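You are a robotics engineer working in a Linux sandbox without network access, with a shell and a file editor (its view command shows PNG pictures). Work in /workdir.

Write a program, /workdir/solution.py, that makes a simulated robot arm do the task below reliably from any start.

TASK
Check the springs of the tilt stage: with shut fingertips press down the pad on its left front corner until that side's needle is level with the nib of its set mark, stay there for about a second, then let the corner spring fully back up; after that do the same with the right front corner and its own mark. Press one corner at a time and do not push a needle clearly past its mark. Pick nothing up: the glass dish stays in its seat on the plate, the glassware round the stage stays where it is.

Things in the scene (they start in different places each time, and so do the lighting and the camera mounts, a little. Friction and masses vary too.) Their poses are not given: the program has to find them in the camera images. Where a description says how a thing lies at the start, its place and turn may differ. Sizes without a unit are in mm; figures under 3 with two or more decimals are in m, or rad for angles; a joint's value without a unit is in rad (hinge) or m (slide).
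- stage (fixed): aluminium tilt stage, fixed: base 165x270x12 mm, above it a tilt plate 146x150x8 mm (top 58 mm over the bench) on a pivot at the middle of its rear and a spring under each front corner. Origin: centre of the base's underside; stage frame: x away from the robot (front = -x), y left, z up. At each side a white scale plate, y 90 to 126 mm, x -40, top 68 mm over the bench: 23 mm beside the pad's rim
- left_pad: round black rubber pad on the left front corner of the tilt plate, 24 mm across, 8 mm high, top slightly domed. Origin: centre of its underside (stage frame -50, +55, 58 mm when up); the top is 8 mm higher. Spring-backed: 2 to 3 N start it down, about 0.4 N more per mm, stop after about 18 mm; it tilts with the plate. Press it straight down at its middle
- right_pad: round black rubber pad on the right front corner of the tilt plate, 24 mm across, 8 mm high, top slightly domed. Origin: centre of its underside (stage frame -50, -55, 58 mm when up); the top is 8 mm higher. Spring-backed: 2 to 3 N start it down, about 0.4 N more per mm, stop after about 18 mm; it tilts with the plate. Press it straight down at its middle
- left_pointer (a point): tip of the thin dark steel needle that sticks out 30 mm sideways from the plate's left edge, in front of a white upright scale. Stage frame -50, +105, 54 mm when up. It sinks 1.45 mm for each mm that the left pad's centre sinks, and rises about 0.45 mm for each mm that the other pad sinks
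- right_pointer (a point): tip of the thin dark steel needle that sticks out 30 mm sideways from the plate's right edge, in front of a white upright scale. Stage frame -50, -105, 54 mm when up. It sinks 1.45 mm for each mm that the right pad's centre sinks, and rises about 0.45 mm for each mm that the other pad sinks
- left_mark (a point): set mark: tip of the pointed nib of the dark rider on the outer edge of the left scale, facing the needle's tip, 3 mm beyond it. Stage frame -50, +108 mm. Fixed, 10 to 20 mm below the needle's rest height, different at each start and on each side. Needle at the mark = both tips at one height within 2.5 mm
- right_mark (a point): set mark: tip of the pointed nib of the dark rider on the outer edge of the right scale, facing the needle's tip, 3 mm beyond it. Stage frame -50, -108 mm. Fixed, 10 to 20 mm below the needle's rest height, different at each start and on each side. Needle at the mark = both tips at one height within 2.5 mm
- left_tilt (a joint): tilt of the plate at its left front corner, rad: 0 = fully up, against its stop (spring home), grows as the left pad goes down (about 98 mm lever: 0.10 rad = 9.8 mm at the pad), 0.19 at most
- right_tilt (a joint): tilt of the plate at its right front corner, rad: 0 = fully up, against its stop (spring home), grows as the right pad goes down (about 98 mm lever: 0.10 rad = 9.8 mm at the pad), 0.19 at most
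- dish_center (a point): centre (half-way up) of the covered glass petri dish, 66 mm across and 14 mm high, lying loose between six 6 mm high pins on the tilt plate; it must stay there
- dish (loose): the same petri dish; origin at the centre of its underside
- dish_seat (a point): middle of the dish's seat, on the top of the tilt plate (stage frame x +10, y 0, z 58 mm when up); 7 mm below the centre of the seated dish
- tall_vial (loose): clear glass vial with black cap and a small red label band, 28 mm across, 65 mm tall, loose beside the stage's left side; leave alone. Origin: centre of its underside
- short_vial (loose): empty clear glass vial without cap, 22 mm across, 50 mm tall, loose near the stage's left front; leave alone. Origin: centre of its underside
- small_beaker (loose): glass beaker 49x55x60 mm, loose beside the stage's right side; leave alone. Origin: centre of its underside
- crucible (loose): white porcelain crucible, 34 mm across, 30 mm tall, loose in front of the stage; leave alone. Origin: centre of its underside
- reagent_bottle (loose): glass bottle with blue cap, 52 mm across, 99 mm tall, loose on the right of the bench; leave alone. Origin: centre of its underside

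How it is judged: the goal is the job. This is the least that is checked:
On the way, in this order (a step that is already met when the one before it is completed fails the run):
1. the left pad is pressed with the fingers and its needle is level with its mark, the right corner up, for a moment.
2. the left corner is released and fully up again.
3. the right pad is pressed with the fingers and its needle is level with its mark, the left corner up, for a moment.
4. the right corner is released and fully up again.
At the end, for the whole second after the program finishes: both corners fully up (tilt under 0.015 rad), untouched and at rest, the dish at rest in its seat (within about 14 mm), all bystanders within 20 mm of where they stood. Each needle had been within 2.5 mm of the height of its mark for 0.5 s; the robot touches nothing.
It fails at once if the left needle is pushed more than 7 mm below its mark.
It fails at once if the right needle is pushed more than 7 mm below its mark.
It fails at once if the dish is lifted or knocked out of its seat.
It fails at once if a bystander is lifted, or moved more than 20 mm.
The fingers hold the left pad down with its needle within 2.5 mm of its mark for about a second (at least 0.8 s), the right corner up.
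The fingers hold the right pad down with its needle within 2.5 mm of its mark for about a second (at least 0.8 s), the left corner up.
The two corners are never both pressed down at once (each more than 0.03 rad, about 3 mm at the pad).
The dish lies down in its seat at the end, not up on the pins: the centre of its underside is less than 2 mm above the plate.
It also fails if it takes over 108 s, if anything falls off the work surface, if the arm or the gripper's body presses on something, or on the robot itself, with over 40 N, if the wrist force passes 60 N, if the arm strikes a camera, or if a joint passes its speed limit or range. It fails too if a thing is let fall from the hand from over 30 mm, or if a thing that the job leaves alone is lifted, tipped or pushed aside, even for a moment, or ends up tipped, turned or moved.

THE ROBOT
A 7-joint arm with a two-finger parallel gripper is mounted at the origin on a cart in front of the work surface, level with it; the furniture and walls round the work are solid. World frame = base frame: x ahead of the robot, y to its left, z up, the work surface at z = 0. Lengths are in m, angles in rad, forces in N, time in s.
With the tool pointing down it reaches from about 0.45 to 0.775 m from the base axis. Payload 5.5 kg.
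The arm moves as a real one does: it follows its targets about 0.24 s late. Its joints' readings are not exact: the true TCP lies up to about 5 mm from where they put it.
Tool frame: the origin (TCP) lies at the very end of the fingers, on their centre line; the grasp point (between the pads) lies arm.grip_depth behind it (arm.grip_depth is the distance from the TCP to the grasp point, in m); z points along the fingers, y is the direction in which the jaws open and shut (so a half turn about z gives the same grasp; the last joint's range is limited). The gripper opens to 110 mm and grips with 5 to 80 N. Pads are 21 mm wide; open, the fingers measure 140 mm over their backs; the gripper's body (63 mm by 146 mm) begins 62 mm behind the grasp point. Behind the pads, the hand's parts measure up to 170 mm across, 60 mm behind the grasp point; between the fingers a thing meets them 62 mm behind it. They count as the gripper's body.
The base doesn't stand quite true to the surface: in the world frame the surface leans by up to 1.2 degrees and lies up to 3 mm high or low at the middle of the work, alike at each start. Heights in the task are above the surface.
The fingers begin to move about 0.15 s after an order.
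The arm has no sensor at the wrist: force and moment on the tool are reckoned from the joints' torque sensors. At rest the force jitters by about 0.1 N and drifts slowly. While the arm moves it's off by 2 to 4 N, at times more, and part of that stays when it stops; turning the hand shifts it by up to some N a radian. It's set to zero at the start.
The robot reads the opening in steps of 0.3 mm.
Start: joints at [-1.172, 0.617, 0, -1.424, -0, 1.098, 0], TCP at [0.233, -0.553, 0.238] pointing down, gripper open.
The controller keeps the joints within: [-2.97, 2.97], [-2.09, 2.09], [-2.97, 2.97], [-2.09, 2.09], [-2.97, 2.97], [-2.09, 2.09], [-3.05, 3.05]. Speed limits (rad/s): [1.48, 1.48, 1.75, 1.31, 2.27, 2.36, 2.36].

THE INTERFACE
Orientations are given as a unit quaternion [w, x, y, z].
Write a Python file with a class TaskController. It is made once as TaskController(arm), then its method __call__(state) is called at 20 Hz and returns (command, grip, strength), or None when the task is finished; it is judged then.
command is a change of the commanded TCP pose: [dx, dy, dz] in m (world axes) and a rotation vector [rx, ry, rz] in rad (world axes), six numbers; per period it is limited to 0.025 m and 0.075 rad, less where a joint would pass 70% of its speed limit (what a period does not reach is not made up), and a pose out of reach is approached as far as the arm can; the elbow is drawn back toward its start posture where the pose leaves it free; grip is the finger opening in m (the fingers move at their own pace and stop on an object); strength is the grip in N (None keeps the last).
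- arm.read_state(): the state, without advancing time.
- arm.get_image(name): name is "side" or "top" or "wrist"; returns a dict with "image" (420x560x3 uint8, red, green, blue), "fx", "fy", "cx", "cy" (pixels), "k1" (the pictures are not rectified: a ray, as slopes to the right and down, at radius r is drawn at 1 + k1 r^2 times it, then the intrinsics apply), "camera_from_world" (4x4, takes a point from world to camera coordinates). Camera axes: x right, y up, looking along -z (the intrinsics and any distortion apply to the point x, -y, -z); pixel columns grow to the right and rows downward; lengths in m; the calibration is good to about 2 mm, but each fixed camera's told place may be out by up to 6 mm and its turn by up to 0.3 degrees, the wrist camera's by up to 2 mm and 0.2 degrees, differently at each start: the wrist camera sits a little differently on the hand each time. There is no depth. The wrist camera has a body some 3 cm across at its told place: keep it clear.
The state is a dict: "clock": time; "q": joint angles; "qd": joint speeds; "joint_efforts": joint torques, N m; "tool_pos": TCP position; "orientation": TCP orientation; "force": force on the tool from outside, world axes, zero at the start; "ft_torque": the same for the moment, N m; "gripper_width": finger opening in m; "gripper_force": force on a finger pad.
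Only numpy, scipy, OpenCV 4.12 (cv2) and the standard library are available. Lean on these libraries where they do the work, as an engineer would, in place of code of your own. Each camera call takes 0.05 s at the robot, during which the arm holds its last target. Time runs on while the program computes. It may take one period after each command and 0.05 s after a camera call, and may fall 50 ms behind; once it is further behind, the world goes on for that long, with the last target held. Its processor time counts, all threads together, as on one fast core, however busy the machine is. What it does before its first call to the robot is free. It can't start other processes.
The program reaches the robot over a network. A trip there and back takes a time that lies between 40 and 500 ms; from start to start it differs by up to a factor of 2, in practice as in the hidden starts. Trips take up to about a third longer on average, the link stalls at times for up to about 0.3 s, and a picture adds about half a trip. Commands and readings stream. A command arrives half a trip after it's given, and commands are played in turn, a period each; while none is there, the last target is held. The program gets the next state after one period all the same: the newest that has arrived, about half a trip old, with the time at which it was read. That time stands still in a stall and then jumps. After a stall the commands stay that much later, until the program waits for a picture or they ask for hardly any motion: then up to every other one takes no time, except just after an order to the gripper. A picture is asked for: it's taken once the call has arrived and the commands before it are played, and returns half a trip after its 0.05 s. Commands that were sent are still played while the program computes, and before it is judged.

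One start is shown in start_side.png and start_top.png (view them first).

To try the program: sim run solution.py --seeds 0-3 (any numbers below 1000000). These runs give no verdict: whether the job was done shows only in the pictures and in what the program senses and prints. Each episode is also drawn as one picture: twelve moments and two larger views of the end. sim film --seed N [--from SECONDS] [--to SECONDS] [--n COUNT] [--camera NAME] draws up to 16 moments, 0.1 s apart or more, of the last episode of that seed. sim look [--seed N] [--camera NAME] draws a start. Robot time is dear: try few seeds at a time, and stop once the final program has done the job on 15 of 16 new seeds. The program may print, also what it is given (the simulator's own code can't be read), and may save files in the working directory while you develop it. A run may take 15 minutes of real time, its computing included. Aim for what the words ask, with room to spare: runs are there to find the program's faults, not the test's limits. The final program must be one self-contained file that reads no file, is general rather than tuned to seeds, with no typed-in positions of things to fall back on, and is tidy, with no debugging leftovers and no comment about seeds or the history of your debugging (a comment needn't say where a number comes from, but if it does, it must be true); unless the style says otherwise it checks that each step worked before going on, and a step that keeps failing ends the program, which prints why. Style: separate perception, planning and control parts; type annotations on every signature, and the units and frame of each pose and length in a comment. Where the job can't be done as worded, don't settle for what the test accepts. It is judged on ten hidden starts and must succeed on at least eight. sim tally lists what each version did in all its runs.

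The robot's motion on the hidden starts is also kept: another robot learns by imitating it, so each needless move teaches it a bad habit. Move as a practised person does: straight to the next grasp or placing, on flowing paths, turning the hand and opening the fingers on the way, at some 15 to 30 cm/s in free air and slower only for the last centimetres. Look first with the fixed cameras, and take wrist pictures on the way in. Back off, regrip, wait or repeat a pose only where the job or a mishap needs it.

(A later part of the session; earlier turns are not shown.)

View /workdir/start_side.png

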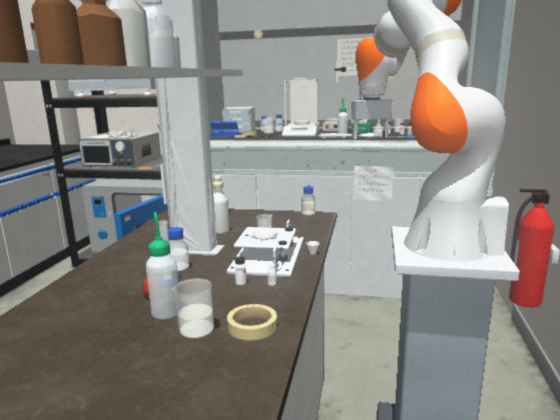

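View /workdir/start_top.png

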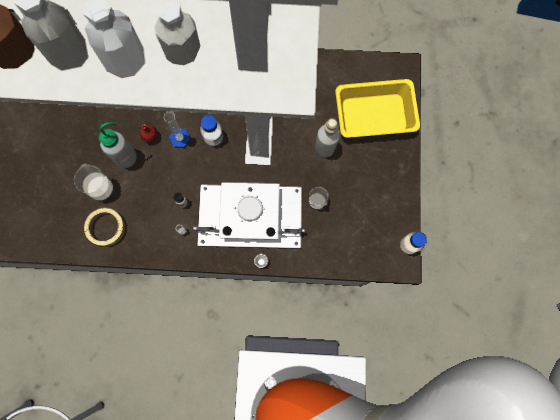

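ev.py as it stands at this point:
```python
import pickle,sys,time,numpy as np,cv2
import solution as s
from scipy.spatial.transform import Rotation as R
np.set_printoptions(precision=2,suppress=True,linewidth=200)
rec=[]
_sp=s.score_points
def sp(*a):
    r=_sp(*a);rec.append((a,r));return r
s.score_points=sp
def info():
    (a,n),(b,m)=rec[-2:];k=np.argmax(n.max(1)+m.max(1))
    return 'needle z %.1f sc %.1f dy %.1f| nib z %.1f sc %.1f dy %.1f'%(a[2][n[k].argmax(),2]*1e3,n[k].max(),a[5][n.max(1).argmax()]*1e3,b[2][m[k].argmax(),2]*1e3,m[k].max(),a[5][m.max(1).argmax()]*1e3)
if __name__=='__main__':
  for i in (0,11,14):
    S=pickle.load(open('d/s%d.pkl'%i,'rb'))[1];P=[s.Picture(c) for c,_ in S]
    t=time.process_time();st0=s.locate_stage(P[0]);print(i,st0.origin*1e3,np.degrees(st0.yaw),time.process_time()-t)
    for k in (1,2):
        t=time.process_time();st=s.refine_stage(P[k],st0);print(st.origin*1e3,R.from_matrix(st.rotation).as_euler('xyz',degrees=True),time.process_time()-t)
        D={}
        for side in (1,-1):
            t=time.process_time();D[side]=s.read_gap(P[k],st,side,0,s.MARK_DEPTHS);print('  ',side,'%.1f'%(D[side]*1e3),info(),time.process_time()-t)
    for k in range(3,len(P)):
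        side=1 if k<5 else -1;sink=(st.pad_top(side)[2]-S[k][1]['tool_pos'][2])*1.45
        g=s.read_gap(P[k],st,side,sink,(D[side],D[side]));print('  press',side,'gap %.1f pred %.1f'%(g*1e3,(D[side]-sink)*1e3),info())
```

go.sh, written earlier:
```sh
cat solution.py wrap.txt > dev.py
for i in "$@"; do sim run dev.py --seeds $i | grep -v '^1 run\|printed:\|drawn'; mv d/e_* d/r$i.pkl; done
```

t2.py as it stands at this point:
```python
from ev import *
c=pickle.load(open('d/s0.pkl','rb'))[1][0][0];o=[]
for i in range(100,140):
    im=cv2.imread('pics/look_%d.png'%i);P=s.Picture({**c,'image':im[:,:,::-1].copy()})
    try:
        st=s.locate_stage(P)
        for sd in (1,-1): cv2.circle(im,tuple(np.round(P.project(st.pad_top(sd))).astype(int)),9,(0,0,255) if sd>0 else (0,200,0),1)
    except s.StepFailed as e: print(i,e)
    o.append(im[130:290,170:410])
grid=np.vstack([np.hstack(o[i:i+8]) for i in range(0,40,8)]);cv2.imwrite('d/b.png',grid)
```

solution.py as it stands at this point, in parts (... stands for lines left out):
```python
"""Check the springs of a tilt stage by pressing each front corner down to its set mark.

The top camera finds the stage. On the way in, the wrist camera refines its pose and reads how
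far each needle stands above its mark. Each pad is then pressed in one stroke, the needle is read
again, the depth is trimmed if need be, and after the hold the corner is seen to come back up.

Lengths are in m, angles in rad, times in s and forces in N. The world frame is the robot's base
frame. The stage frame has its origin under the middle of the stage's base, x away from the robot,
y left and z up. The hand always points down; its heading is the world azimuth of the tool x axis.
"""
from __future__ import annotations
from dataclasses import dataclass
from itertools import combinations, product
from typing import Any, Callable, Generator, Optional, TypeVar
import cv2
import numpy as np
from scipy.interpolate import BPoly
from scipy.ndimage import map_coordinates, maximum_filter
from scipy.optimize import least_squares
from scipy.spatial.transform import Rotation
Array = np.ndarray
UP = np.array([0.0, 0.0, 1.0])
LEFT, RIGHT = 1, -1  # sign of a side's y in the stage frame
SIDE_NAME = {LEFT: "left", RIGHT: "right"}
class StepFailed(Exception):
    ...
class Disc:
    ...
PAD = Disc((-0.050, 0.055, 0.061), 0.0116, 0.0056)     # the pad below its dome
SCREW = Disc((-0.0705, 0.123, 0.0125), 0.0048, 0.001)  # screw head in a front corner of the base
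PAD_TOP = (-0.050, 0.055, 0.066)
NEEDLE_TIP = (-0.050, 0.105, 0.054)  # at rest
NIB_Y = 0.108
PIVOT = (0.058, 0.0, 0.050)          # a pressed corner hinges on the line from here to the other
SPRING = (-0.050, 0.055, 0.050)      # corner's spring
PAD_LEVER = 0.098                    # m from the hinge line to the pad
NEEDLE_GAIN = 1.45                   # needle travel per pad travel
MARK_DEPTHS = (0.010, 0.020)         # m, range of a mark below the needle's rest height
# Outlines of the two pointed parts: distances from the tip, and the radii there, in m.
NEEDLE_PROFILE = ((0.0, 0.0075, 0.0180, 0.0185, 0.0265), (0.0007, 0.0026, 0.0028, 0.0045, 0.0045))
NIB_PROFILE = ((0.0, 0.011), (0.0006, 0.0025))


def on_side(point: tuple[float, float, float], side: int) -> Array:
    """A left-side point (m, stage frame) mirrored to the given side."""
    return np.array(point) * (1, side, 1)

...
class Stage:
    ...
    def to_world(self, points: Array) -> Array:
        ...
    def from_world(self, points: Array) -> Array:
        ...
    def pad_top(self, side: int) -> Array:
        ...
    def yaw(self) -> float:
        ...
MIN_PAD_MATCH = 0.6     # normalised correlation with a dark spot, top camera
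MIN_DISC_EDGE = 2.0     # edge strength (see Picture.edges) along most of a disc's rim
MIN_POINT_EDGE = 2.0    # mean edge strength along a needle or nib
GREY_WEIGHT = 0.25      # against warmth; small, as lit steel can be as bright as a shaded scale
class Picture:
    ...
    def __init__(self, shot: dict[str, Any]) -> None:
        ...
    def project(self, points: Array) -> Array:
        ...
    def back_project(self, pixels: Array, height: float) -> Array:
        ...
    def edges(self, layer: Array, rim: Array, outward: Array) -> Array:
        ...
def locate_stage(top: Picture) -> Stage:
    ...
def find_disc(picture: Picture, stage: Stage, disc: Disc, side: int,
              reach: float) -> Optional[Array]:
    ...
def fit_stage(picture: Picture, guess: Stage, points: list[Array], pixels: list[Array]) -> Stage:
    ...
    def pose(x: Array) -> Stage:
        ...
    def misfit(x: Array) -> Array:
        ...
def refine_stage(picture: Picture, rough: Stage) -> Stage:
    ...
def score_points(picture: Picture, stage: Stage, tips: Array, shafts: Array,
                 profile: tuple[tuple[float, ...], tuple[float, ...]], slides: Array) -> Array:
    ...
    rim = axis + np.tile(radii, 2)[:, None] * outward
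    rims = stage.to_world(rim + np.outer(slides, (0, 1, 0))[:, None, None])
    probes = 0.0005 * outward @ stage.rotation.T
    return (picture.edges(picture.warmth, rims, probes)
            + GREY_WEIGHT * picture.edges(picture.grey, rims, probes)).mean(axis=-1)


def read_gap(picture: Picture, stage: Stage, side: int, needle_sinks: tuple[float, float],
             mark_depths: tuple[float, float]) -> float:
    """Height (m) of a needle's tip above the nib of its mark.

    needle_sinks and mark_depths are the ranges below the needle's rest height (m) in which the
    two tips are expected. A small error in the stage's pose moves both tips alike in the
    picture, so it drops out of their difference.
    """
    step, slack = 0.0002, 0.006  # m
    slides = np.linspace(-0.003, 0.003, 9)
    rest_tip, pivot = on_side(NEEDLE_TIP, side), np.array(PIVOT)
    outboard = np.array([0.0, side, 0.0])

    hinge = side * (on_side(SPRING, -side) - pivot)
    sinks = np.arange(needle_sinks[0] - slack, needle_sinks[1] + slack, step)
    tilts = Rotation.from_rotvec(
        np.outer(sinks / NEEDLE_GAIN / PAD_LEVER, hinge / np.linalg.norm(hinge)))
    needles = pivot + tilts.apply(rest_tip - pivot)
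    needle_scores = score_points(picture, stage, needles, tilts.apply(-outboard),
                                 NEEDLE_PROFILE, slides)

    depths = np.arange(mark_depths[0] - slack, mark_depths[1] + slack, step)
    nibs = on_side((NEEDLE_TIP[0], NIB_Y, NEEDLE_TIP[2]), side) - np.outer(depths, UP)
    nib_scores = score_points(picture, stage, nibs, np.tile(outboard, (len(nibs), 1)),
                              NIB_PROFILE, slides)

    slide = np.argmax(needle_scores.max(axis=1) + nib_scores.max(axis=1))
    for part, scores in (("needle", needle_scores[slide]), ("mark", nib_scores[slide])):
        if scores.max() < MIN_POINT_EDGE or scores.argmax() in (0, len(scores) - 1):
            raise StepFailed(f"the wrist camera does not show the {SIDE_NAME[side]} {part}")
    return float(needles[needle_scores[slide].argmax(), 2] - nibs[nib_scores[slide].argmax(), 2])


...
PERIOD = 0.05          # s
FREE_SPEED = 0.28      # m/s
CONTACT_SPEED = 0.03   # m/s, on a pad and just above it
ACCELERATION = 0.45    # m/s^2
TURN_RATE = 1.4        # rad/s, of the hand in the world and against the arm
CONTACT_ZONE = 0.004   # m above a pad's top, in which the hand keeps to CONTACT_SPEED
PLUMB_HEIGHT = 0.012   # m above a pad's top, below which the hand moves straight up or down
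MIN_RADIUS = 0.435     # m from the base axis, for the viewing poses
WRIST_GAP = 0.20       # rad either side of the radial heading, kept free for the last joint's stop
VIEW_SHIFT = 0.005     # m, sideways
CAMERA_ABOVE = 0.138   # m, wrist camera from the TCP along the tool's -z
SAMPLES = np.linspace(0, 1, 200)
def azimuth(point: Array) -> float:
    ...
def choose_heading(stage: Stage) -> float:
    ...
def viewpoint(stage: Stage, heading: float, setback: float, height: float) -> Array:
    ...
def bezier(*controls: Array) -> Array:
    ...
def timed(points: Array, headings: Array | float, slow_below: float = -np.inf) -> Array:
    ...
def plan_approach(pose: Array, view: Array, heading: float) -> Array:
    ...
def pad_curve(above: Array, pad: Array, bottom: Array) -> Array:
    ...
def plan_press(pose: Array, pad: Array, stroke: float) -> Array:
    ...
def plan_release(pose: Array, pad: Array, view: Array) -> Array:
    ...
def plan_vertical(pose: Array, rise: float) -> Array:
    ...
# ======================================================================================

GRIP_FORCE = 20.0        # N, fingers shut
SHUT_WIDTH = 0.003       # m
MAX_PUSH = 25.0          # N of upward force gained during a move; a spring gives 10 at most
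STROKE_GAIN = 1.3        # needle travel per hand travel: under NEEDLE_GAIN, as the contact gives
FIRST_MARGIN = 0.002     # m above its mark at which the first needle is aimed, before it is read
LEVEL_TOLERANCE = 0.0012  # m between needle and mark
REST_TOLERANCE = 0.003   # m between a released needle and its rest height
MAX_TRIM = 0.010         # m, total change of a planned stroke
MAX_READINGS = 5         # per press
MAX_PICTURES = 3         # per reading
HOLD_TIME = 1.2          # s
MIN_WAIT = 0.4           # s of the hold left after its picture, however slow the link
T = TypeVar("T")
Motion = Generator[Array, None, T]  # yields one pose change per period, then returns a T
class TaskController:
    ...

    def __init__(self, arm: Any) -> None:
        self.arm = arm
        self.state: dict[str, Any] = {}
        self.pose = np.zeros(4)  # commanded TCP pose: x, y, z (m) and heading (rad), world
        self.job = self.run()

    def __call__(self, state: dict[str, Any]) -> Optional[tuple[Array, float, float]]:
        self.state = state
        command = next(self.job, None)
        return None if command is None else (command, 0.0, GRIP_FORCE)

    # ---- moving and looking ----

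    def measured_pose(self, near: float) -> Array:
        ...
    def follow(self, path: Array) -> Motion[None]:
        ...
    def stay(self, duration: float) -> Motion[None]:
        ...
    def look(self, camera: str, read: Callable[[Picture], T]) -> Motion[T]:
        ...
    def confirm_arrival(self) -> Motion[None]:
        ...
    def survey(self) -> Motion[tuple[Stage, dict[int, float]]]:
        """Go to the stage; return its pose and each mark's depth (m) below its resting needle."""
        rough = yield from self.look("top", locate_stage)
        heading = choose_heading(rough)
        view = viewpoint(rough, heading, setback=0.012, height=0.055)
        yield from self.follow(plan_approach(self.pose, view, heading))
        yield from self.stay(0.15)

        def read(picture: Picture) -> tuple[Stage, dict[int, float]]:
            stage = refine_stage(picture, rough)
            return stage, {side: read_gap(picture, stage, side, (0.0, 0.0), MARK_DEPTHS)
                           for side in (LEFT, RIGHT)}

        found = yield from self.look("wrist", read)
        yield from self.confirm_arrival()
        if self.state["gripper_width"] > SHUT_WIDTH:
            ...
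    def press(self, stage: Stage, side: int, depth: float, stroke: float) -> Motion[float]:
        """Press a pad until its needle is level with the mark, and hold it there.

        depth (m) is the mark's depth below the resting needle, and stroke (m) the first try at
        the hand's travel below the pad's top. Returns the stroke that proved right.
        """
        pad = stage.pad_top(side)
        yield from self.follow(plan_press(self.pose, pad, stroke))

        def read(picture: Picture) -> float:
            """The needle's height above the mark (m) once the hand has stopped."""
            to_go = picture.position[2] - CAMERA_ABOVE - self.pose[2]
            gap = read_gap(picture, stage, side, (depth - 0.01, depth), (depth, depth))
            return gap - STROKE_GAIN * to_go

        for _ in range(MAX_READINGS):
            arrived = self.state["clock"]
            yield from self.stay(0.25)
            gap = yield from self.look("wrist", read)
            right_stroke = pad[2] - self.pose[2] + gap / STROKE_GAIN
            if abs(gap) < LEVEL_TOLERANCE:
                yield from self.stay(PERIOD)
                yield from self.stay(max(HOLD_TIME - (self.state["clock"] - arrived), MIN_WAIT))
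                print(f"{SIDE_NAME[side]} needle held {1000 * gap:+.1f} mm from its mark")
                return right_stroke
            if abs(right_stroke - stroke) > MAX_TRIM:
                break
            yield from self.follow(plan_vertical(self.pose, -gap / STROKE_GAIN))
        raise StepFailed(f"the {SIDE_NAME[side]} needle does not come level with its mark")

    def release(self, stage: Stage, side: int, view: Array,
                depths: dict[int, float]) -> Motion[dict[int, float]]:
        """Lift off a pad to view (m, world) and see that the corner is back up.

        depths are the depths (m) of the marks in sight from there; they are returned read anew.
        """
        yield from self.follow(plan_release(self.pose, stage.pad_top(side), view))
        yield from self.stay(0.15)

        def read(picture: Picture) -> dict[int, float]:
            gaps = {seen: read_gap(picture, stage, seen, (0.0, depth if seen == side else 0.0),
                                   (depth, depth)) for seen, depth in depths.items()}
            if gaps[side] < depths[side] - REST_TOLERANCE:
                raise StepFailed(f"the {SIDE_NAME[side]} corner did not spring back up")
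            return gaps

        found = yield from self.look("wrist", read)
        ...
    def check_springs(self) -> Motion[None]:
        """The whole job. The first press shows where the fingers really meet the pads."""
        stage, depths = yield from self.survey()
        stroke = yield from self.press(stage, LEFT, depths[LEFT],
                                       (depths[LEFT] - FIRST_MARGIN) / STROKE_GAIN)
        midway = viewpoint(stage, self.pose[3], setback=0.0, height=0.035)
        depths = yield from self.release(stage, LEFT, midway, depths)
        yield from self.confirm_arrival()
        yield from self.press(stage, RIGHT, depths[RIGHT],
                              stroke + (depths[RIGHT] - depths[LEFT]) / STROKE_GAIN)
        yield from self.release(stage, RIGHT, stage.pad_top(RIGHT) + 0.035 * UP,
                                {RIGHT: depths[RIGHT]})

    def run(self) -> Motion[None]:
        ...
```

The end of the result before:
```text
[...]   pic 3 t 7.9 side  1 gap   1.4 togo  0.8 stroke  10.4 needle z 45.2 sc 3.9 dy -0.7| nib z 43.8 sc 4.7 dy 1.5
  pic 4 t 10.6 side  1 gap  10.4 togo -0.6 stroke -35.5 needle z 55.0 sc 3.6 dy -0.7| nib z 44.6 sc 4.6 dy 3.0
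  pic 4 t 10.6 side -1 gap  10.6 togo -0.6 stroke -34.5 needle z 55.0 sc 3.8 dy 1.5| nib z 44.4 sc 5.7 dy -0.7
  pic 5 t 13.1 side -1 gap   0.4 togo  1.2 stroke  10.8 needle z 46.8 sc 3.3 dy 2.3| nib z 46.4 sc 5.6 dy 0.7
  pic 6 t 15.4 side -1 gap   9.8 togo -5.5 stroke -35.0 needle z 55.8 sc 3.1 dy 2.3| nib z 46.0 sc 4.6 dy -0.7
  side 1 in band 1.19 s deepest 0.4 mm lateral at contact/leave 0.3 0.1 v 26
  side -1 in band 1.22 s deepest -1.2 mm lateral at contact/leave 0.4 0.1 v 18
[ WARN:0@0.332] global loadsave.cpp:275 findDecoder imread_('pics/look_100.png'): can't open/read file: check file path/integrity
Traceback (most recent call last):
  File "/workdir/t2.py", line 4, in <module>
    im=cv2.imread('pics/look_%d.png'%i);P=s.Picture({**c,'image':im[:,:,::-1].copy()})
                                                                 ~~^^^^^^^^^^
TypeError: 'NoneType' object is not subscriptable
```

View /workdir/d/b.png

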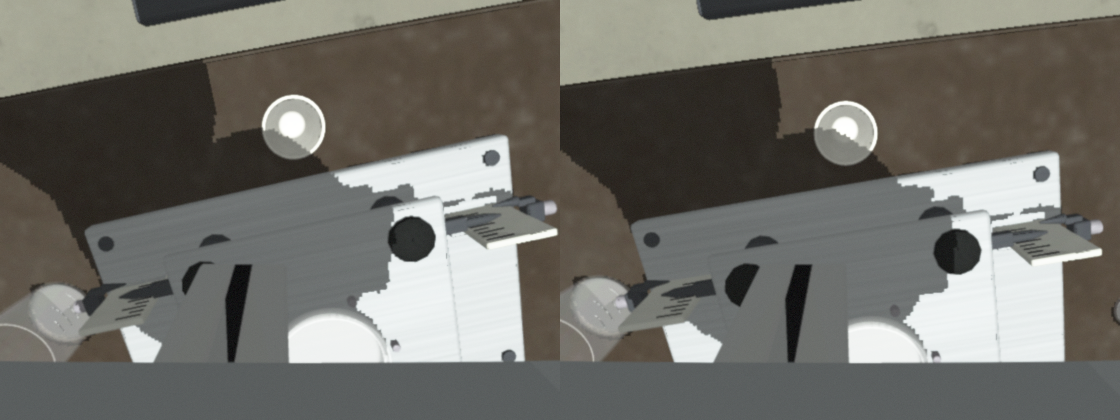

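```bash
cd /workdir; sed -i "s/im=cv2.imread('pics\/look_%d.png'%i)/im=cv2.imread('pics\/look_%d.png'%(i-100+15))/" t2.py; ls pics/look_* | wc -l; python3 t2.py; cp solution.py s_bak.py
python3 t.py c; for r in "0.0005, 0.0024, 0.0026, 0.0043, 0.0043|0.0004, 0.0023" "0.0003, 0.0022, 0.0024, 0.0041, 0.0041|0.0003, 0.0021"; do cp s_bak.py solution.py; sed -i "s/0.0007, 0.0026, 0.0028, 0.0045, 0.0045/${r%|*}/; s/(0.0006, 0.0025)/(${r#*|})/" solution.py; sleep 1; python3 t.py c; done
```

View /workdir/d/b.png

```text
54
c rest diff -0.36+-0.59 slope res -0.03+-0.34 right-left [ 1.2   0.33 -0.12  0.59 -0.05  1.51  0.58  1.52  0.12 -1.12] min sc [4.09 4.07 4.28 4.18 4.37 4.1  4.31 3.92 4.08 3.58]
c rest diff -0.21+-0.54 slope res -0.13+-0.29 right-left [ 1.4   0.13  0.08  0.59  0.35  1.91  0.38  1.12  0.12 -0.12] min sc [3.98 3.98 4.14 4.07 4.3  4.38 4.19 3.88 4.01 3.79]
c rest diff -0.12+-0.37 slope res -0.10+-0.31 right-left [ 1.4   0.13  0.48 -0.01  0.35  1.31  0.18  1.12  0.52  0.08] min sc [3.87 3.8  3.89 3.79 4.22 4.17 4.01 3.72 3.66 3.64]
```

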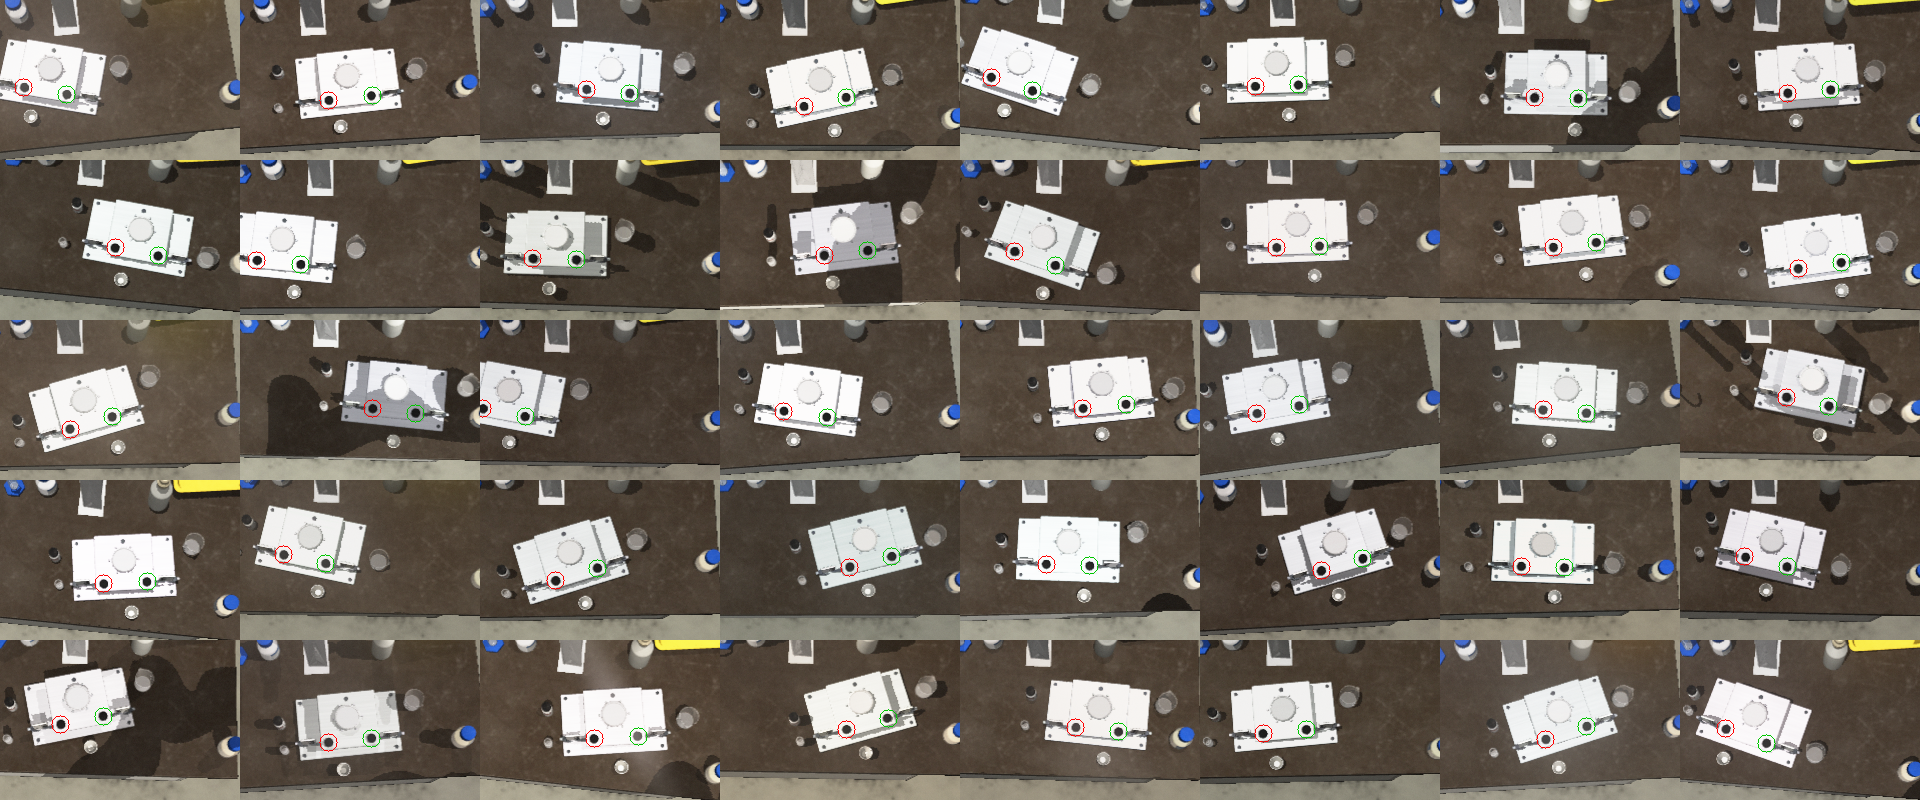

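```bash
cd /workdir; python3 - <<'E'
s=open('solution.py').read()
def rep(a,b):
    global s
    assert s.count(a)==1,a
    s=s.replace(a,b)
rep("right_stroke = pad","level_stroke = pad");s=s.replace("right_stroke","level_stroke")
rep('''        yield from self.press(stage, RIGHT, depths[RIGHT],
                              stroke + (depths[RIGHT] - depths[LEFT]) / STROKE_GAIN)
''','''        stroke += (depths[RIGHT] - depths[LEFT] + RIGHT_EXTRA) / STROKE_GAIN
        yield from self.press(stage, RIGHT, depths[RIGHT], stroke)
''')
rep("LEVEL_TOLERANCE = 0.0012  # m","RIGHT_EXTRA = 0.0005     # m by which the right needle tends to stop short of what the left predicts\nLEVEL_TOLERANCE = 0.0012  # m")
rep("Returns the stroke that proved right.","Returns the stroke that brings the needle level.")
rep("# Outlines of the two pointed parts: distances from the tip, and the radii there, in m.","# Outlines of the two pointed parts as they show: distances from the tip, and the radii there, in m.")
rep('''Each pad is then pressed in one stroke, the needle is read
again, the depth is trimmed if need be, and after the hold the corner is seen to come back up.''','''The left pad is pressed to just short of its mark and
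finished by sight; that shows where the fingers really meet a pad, so the right one is pressed in
one stroke and trimmed only if need be. After each hold the corner is seen to come back up.''')
rep('''def read_gap(picture: Picture, stage: Stage, side: int, needle_sinks: tuple[float, float],''','''def read_gap(picture: Picture, stage: Stage, side: int, needle_sinks: tuple[float, float],''')
rep('''        def read(picture: Picture) -> tuple[Stage, dict[int, float]]:
''','''        def read(picture: Picture) -> tuple[Stage, dict[int, float]]:
            """The stage's pose, and each needle's height above its mark (m)."""
''')
rep('''        def read(picture: Picture) -> dict[int, float]:
''','''        def read(picture: Picture) -> dict[int, float]:
            """Each needle's height above its mark (m)."""
''')
rep('''-> Optional[tuple[Array, float, float]]:
''','''-> Optional[tuple[Array, float, float]]:
        """Pose change (m and rad, world axes), finger opening (m) and grip (N); None when done."""
''')
open('solution.py','w').write(s)
E
awk 'length>100' solution.py; sed -n 1,400p solution.py | sed -n '28,215p'; sim run solution.py --seeds 100-107 | grep -v 'printed:'
```

```text
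SIDE_NAME = {LEFT: "left", RIGHT: "right"}


class StepFailed(Exception):
    """A step did not work; the message says why."""


# ======================================================================================
# Shape of the stage: m, stage frame, left side (the right side is its mirror image)
# ======================================================================================

@dataclass(frozen=True)
class Disc:
    """A dark upright cylinder on a pale ground."""
    centre: tuple[float, float, float]  # m, stage frame, half-way up
    radius: float                       # m
    height: float                       # m


PAD = Disc((-0.050, 0.055, 0.061), 0.0116, 0.0056)     # the pad below its dome
SCREW = Disc((-0.0705, 0.123, 0.0125), 0.0048, 0.001)  # screw head in a front corner of the base
PAD_TOP = (-0.050, 0.055, 0.066)
NEEDLE_TIP = (-0.050, 0.105, 0.054)  # at rest
NIB_Y = 0.108
PIVOT = (0.058, 0.0, 0.050)          # a pressed corner hinges on the line from here to the other
SPRING = (-0.050, 0.055, 0.050)      # corner's spring
PAD_LEVER = 0.098                    # m from the hinge line to the pad
NEEDLE_GAIN = 1.45                   # needle travel per pad travel
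MARK_DEPTHS = (0.010, 0.020)         # m, range of a mark below the needle's rest height
# Outlines of the two pointed parts as they show: distances from the tip, and the radii there, in m.
NEEDLE_PROFILE = ((0.0, 0.0075, 0.0180, 0.0185, 0.0265), (0.0003, 0.0022, 0.0024, 0.0041, 0.0041))
NIB_PROFILE = ((0.0, 0.011), (0.0003, 0.0021))


def on_side(point: tuple[float, float, float], side: int) -> Array:
    """A left-side point (m, stage frame) mirrored to the given side."""
    return np.array(point) * (1, side, 1)


@dataclass(frozen=True)
class Stage:
    """Pose of the stage frame in the world frame."""
    rotation: Array  # 3x3, stage axes to world axes
    origin: Array    # m, world

    def to_world(self, points: Array) -> Array:
        """Points in m, from the stage frame to the world frame."""
        return points @ self.rotation.T + self.origin

    def from_world(self, points: Array) -> Array:
        """Points in m, from the world frame to the stage frame."""
        return (points - self.origin) @ self.rotation

    def pad_top(self, side: int) -> Array:
        """Top of a pad at rest (m, world)."""
        return self.to_world(on_side(PAD_TOP, side))

    @property
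    def yaw(self) -> float:
        """World azimuth of the stage's x axis (rad)."""
        return float(np.arctan2(self.rotation[1, 0], self.rotation[0, 0]))


# ======================================================================================
# Perception
# ======================================================================================

MIN_PAD_MATCH = 0.6     # normalised correlation with a dark spot, top camera
MIN_DISC_EDGE = 2.0     # edge strength (see Picture.edges) along most of a disc's rim
MIN_POINT_EDGE = 2.0    # mean edge strength along a needle or nib
GREY_WEIGHT = 0.25      # against warmth; small, as lit steel can be as bright as a shaded scale


class Picture:
    """A camera image with its calibration, as two layers: grey and warmth.

    Warmth is yellow over blue, as a logarithm. Shadows and the scales' black ticks hardly show
    in it, while the bluish steel of needle and nib stands out low against scale and base.
    """

    def __init__(self, shot: dict[str, Any]) -> None:
        colour = cv2.GaussianBlur(shot["image"].astype(np.float32), (0, 0), 0.6) + 1
        self.grey = cv2.cvtColor(colour, cv2.COLOR_RGB2GRAY)
        self.warmth = 255 * np.log((colour[..., 0] + colour[..., 1]) / (2 * colour[..., 2]))
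        self.focal = np.array([shot["fx"], shot["fy"]])   # px
        self.centre = np.array([shot["cx"], shot["cy"]])  # px
        self.k1 = float(shot["k1"])
        pose = np.linalg.inv(shot["camera_from_world"])
        self.position = pose[:3, 3]                       # m, world
        self.axes = pose[:3, :3] * (1, -1, -1)            # columns right, down, ahead; world

    def project(self, points: Array) -> Array:
        """Pixels (column, row) of points (m, world)."""
        local = (points - self.position) @ self.axes
        slopes = local[..., :2] / local[..., 2:]
        stretch = 1 + self.k1 * (slopes[..., :1] ** 2 + slopes[..., 1:] ** 2)
        return slopes * stretch * self.focal + self.centre

    def back_project(self, pixels: Array, height: float) -> Array:
        """Points (m, world) where the rays of pixels (column, row) meet world z = height (m)."""
        drawn = ((pixels - self.centre) / self.focal).reshape(-1, 1, 2)
        slopes = cv2.undistortPoints(drawn, np.eye(3), np.array([self.k1, 0, 0, 0]))[:, 0]
        rays = np.column_stack([slopes, np.ones(len(slopes))]) @ self.axes.T
        return self.position + rays * (height - self.position[2]) / rays[:, 2:]

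    def edges(self, layer: Array, rim: Array, outward: Array) -> Array:
        """How strongly a layer rises from rim - outward to rim + outward (points in m, world).

        The root of the rise is given, so that in a mean along an outline a few strong edges
        cannot outvote many faint ones.
        """
        pixels = self.project(np.stack([rim - outward, rim + outward]))
        inner, outer = map_coordinates(layer, [pixels[..., 1], pixels[..., 0]],
                                       order=1, mode="nearest")
        return np.sign(outer - inner) * np.sqrt(np.abs(outer - inner))


def locate_stage(top: Picture) -> Stage:
    """Rough pose of the stage from its two black pads in the top camera's picture."""
    pad_z, spacing = PAD.centre[2], 2 * PAD.centre[1]  # m
    radius = top.focal[0] * PAD.radius / (top.position[2] - pad_z)  # px
    half = int(round(1.5 * radius))
    distance = np.hypot(*np.mgrid[-half:half + 1, -half:half + 1])
    spot = np.clip(distance - radius + 0.5, 0, 1).astype(np.float32)
    match = np.pad(cv2.matchTemplate(top.grey, spot, cv2.TM_CCOEFF_NORMED), half)
    rows, columns = np.nonzero((match == maximum_filter(match, half)) & (match > MIN_PAD_MATCH))
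    if len(rows) < 2:
        raise StepFailed("the top camera does not show two black pads")
    spots = top.back_project(np.column_stack([columns, rows]).astype(float), pad_z)
    # A pad is much darker than the plate round it.
    ground = cv2.blur(top.grey, (4 * half + 1, 4 * half + 1))
    merit = match[rows, columns] * (ground - top.grey)[rows, columns]
    pairs = [[i, j] for i, j in combinations(range(len(spots)), 2)
             if abs(np.linalg.norm(spots[i] - spots[j]) - spacing) < 0.006]
    if not pairs:
        raise StepFailed("the top camera shows no two black pads at the right spacing")
    right, left = sorted(spots[max(pairs, key=lambda pair: merit[pair].min())], key=lambda p: p[1])
    yaw = np.arctan2(right[0] - left[0], left[1] - right[1])
    rotation = Rotation.from_rotvec(yaw * UP).as_matrix()
    return Stage(rotation, (left + right) / 2 - rotation @ (PAD.centre[0], 0.0, pad_z))


def find_disc(picture: Picture, stage: Stage, disc: Disc, side: int,
              reach: float) -> Optional[Array]:
    """Pixel of a disc's centre, or None if much of the disc is hidden.

    It is sought within reach (m) of where the stage's pose puts it.
    """
    centre = stage.to_world(on_side(disc.centre, side))
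    angles = np.linspace(0, 2 * np.pi, 36, endpoint=False)
    normals = np.column_stack([np.cos(angles), np.sin(angles), np.zeros_like(angles)])
    # The outline is the lower rim on the camera's side and the upper rim on the far side.
    far = -np.sign(normals @ (picture.position - centre))
    rim = disc.radius * normals + np.outer(far * disc.height / 2, UP)
    for step in (0.001, 0.00025, 0.00005):  # m
        ticks = np.arange(-reach, reach + step / 2, step)
        centres = centre + np.stack(np.meshgrid(ticks, ticks, [0.0]), axis=-1).reshape(-1, 3)
        edges = picture.edges(picture.grey, centres[:, None] + rim, max(step, 0.0005) * normals)
        best = edges.mean(axis=1).argmax()
        centre, reach = centres[best], step
    return picture.project(centre) if np.percentile(edges[best], 30) > MIN_DISC_EDGE else None


def fit_stage(picture: Picture, guess: Stage, points: list[Array], pixels: list[Array]) -> Stage:
    """Stage pose that draws points (m, stage frame) at pixels, and is nearly level."""
    def pose(x: Array) -> Stage:
        """x: rotation vector (rad) and origin (m), world."""
        return Stage(Rotation.from_rotvec(x[:3]).as_matrix(), x[3:])

    def misfit(x: Array) -> Array:
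        """Errors in px; a lean of 0.02 rad counts as 0.3 px."""
        errors = picture.project(pose(x).to_world(np.array(points))) - pixels
        return np.append(errors, x[:2] * 0.3 / 0.02)

    fit = least_squares(misfit, np.append(guess.yaw * UP, guess.origin), method="lm")
    if np.abs(fit.fun).max() > 1.5:
        raise StepFailed("the pads and screws in the wrist picture do not fit the stage's shape")
    return pose(fit.x)


def refine_stage(picture: Picture, rough: Stage) -> Stage:
    """Exact pose of the stage from its pads and screws in a wrist picture.

    The fingers may hide one pad; the other shows how far the rough pose is shifted.
    """
    for side in (LEFT, RIGHT):
        pixel = find_disc(picture, rough, PAD, side, 0.02)
        if pixel is not None:
seed 100: ran (20.06 s)
  peaks (forces smoothed over 0.04 s; joint_speed as a share of its limit): {'wrist_N': 10.8, 'joint_speed': 0.31}
    left needle held +0.9 mm from its mark
    left corner is back up
    right needle held +0.1 mm from its mark
    stopped: the wrist camera does not show the right mark
seed 101: ran (18.41 s)
  peaks (forces smoothed over 0.04 s; joint_speed as a share of its limit): {'wrist_N': 10.82, 'joint_speed': 0.34}
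    left needle held +0.3 mm from its mark
    left corner is back up
    right needle held +0.5 mm from its mark
    right corner is back up
seed 102: ran (16.62 s)
  peaks (forces smoothed over 0.04 s; joint_speed as a share of its limit): {'wrist_N': 10.26, 'joint_speed': 0.35}
    left needle held +0.5 mm from its mark
    left corner is back up
    right needle held +0.9 mm from its mark
    right corner is back up
seed 103: ran (17.45 s)
  peaks (forces smoothed over 0.04 s; joint_speed as a share of its limit): {'wrist_N': 10.72, 'joint_speed': 0.53}
    left needle held +0.1 mm from its mark
    left corner is back up
    right needle held -0.4 mm from its mark
    right corner is back up
seed 104: ran (17.52 s)
  peaks (forces smoothed over 0.04 s; joint_speed as a share of its limit): {'wrist_N': 9.29, 'joint_speed': 0.31}
    left needle held -0.1 mm from its mark
    left corner is back up
    right needle held -0.3 mm from its mark
    right corner is back up
seed 105: ran (18.37 s)
  peaks (forces smoothed over 0.04 s; joint_speed as a share of its limit): {'wrist_N': 10.68, 'joint_speed': 0.32}
    left needle held +0.3 mm from its mark
    left corner is back up
    right needle held +0.9 mm from its mark
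    right corner is back up
seed 106: ran (20.04 s)
  peaks (forces smoothed over 0.04 s; joint_speed as a share of its limit): {'wrist_N': 11.12, 'joint_speed': 0.35}
    left needle held +0.2 mm from its mark
    left corner is back up
    right needle held -1.0 mm from its mark
    right corner is back up
seed 107: ran (15.21 s)
  peaks (forces smoothed over 0.04 s; joint_speed as a share of its limit): {'wrist_N': 10.09, 'joint_speed': 0.55}
    left needle held -0.5 mm from its mark
    left corner is back up
    right needle held +0.1 mm from its mark
    right corner is back up
seed 100 drawn, picture: /workdir/pics/film_28_100.png
seed 101 drawn, picture: /workdir/pics/film_28_101.png
seed 102 drawn, picture: /workdir/pics/film_28_102.png
seed 103 drawn, picture: /workdir/pics/film_28_103.png
seed 104 drawn, picture: /workdir/pics/film_28_104.png
seed 105 drawn, picture: /workdir/pics/film_28_105.png
seed 106 drawn, picture: /workdir/pics/film_28_106.png
seed 107 drawn, picture: /workdir/pics/film_28_107.png
8 run
```

```bash
cd /workdir; bash go.sh 100; python3 an.py 100; python3 -c "
import pickle,cv2,numpy as np
l,sh,g=pickle.load(open('d/r100.pkl','rb'))
I=[c[0]['image'] for c in sh[1:]];I+=[I[0]*0]*(-len(I)%3)
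cv2.imwrite('d/b.png',np.vstack([np.hstack(I[i:i+3]) for i in range(0,len(I),3)])[:,:,::-1])"
```

View /workdir/d/b.png

View /workdir/pics/film_28_107.png

```text
seed 100: ran (20.06 s)
  peaks (forces smoothed over 0.04 s; joint_speed as a share of its limit): {'wrist_N': 10.8, 'joint_speed': 0.31}
    left needle held +0.9 mm from its mark
    left corner is back up
    right needle held +0.1 mm from its mark
    stopped: the wrist camera does not show the right mark
seed 100 T 17.9 org [523.82 189.56  -2.66] rpy [ -0.73   0.64 -16.58] h 1 |q4| 1.87 |q7| 2.52 max x near shelf 0.504
  pic 1 t 4.3 side  1 gap  12.2 togo  0.9 stroke -57.8 needle z 54.8 sc 2.0 dy 0.7| nib z 42.6 sc 2.1 dy 3.0
  pic 1 t 4.3 side -1 gap   nan togo  0.9 stroke -56.4 needle z 55.2 sc 2.8 dy 0.0| nib z 36.8 sc 2.0 dy 1.5
  pic 2 t 5.2 side  1 gap  12.8 togo  0.1 stroke -57.8 needle z 55.4 sc 2.4 dy 1.5| nib z 42.6 sc 2.1 dy 0.0
  pic 2 t 5.2 side -1 gap  15.8 togo  0.1 stroke -56.4 needle z 55.2 sc 2.9 dy -0.7| nib z 39.4 sc 2.1 dy -3.0
  pic 3 t 7.5 side  1 gap   5.2 togo  1.2 stroke   8.2 needle z 47.4 sc 3.3 dy 0.7| nib z 42.2 sc 3.2 dy -0.7
  pic 4 t 8.7 side  1 gap   1.8 togo  0.7 stroke  11.0 needle z 44.0 sc 2.9 dy 0.7| nib z 42.2 sc 3.1 dy 0.0
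  pic 5 t 11.2 side  1 gap  11.8 togo -0.8 stroke -35.8 needle z 54.6 sc 2.5 dy 1.5| nib z 42.8 sc 2.3 dy 0.7
  pic 5 t 11.2 side -1 gap  17.2 togo -0.8 stroke -34.4 needle z 54.4 sc 3.4 dy 0.0| nib z 37.2 sc 2.0 dy -3.0
  pic 6 t 13.6 side -1 gap   1.6 togo  1.1 stroke  16.2 needle z 39.6 sc 2.6 dy 1.5| nib z 38.0 sc 3.1 dy 1.5
  pic 7 t 16.1 side -1 gap   nan togo -3.9 stroke -35.1 needle z 55.6 sc 2.4 dy 0.7| nib z 40.4 sc 1.5 dy 3.0
  pic 8 t 16.9 side -1 gap   nan togo  0.1 stroke -35.1 needle z 55.6 sc 2.5 dy 0.7| nib z 40.2 sc 1.3 dy 3.0
  pic 9 t 17.9 side -1 gap   nan togo  0.1 stroke -35.1 needle z 55.2 sc 2.4 dy 0.7| nib z 40.2 sc 1.4 dy 1.5
  side 1 in band 1.07 s deepest 1.1 mm lateral at contact/leave 0.2 0.7 v 18
  side -1 in band 1.10 s deepest 0.1 mm lateral at contact/leave 0.3 0.5 v 33
```

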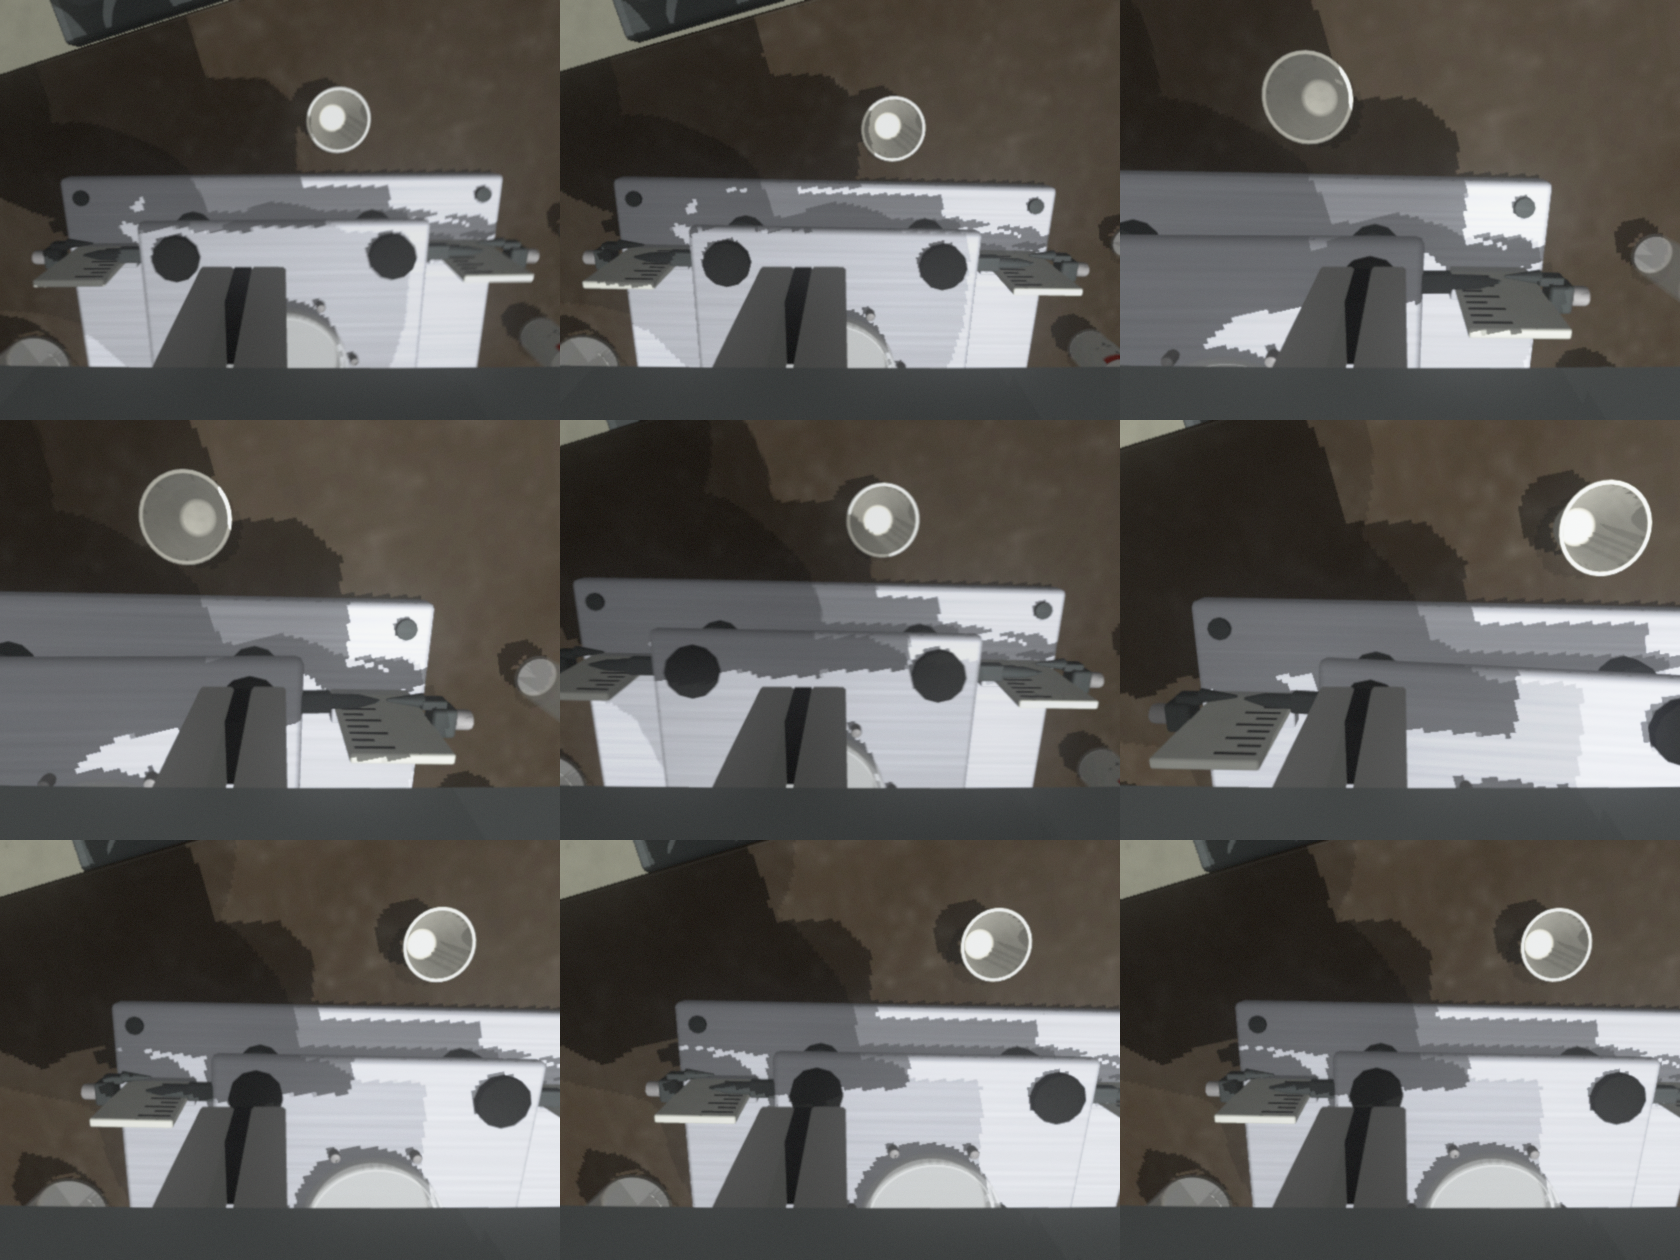

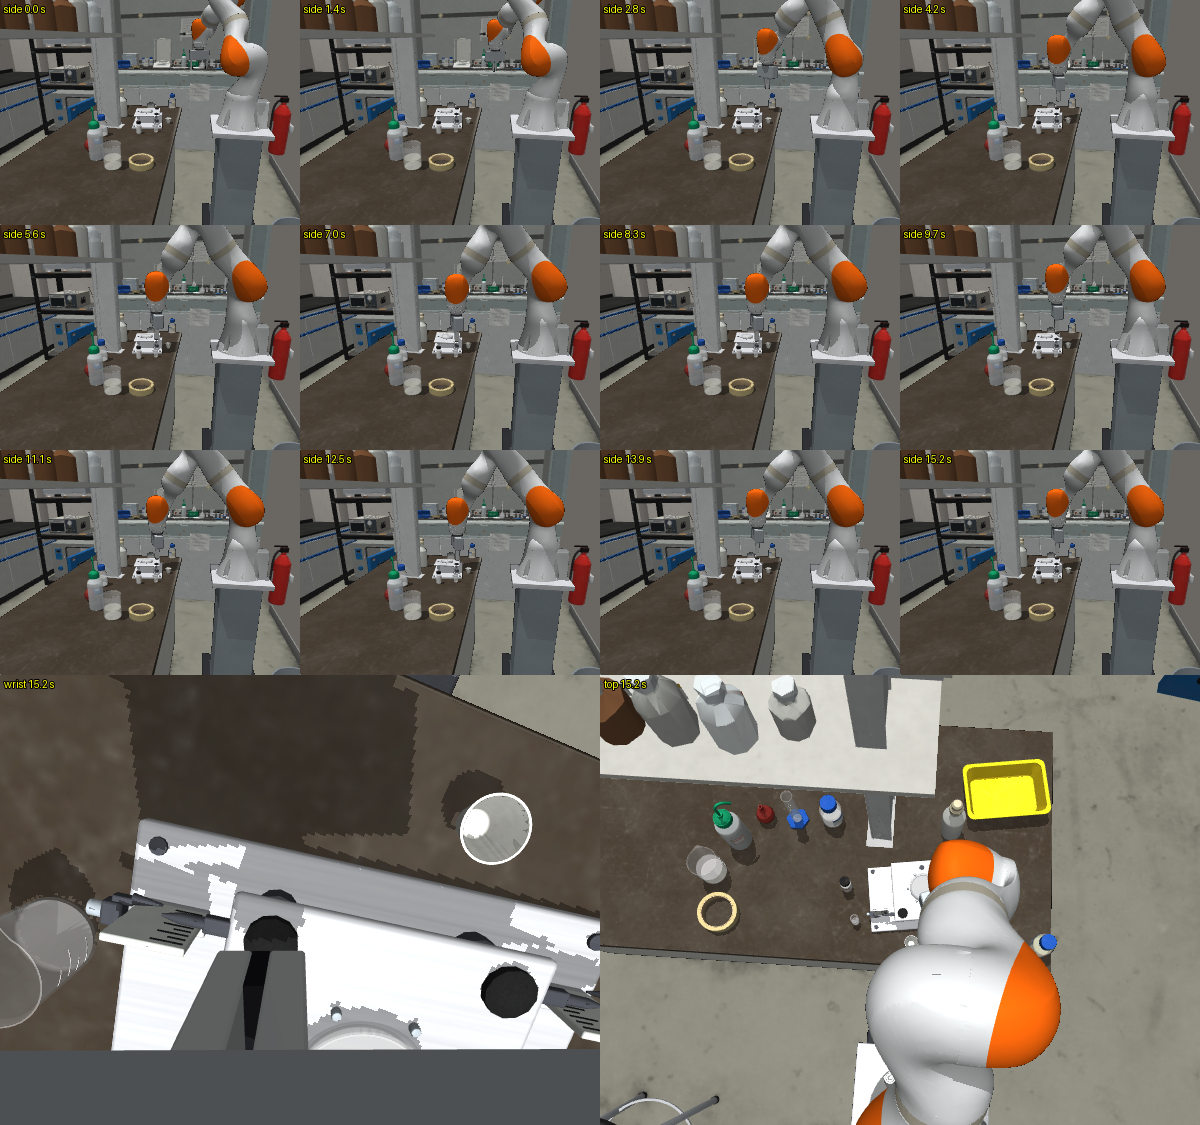

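```bash
cd /workdir; cat > t3.py <<'E'
from ev import *
import glob
from scipy.ndimage import map_coordinates as mc
for fn in sorted(glob.glob('d/r*.pkl')):
    log,shots,gaps=pickle.load(open(fn,'rb'));st=s.Stage(*gaps[0][1:3]);out=[]
    k,_,_,side,sink,md,g=[g for g in gaps if not g[4][0]][-2]
    P=s.Picture(shots[k][0]);L=np.log(cv2.GaussianBlur(shots[k][0]['image'].astype(np.float32),(0,0),.6)+1)
    def c(p):
        u=P.project(st.to_world(np.array(p)));v=np.array([mc(L[...,j],[u[:,1],u[:,0]],order=1) for j in range(3)]).T;return np.median(v[:,[0,2]]-v[:,[1]],0)*255
    ys=np.linspace(0,1,20)
    n=c([(-.05,side*(.08+.018*y),.054) for y in ys])
    np.set_printoptions(precision=0)
    print(fn,'needle',n,'nib',c([(-.05,side*(.115+.006*y),.055-(g or md[0])) for y in ys])-n,'scale',c([(-.041,side*(.11+.012*y),.058) for y in ys])-n,'base',c([(-.06,side*(.085+.025*y),.012) for y in ys])-n)
E
python3 t3.py
```

```text
d/r1.pkl needle [-13.  13.] nib [-1. -1.] scale [ 13. -27.] base [  7. -20.]
d/r10.pkl needle [-16.   2.] nib [-1. -1.] scale [ 13. -15.] base [12. -1.]
d/r100.pkl needle [-12.   3.] nib [-3. -3.] scale [ 10. -13.] base [8. 6.]
d/r21.pkl needle [-7. 22.] nib [0. 1.] scale [  1. -30.] base [  6. -20.]
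d/r22.pkl needle [-16.  14.] nib [1. 1.] scale [  4. -24.] base [ -1. -11.]
d/r23.pkl needle [-3. 15.] nib [1. 0.] scale [ 12. -23.] base [  6. -15.]
d/r3.pkl needle [-13.   8.] nib [-1. -1.] scale [  9. -21.] base [ 4. -9.]
d/r31.pkl needle [-7. 20.] nib [-0. -2.] scale [  6. -30.] base [  5. -16.]
d/r32.pkl needle [-12.  24.] nib [-2.  0.] scale [  5. -19.] base [ 11. -27.]
d/r33.pkl needle [-15.  18.] nib [ 1. -1.] scale [ 15. -18.] base [ 17. -27.]
d/r34.pkl needle [-5.  8.] nib [ 1. -2.] scale [ 13. -17.] base [ -5. -10.]
```

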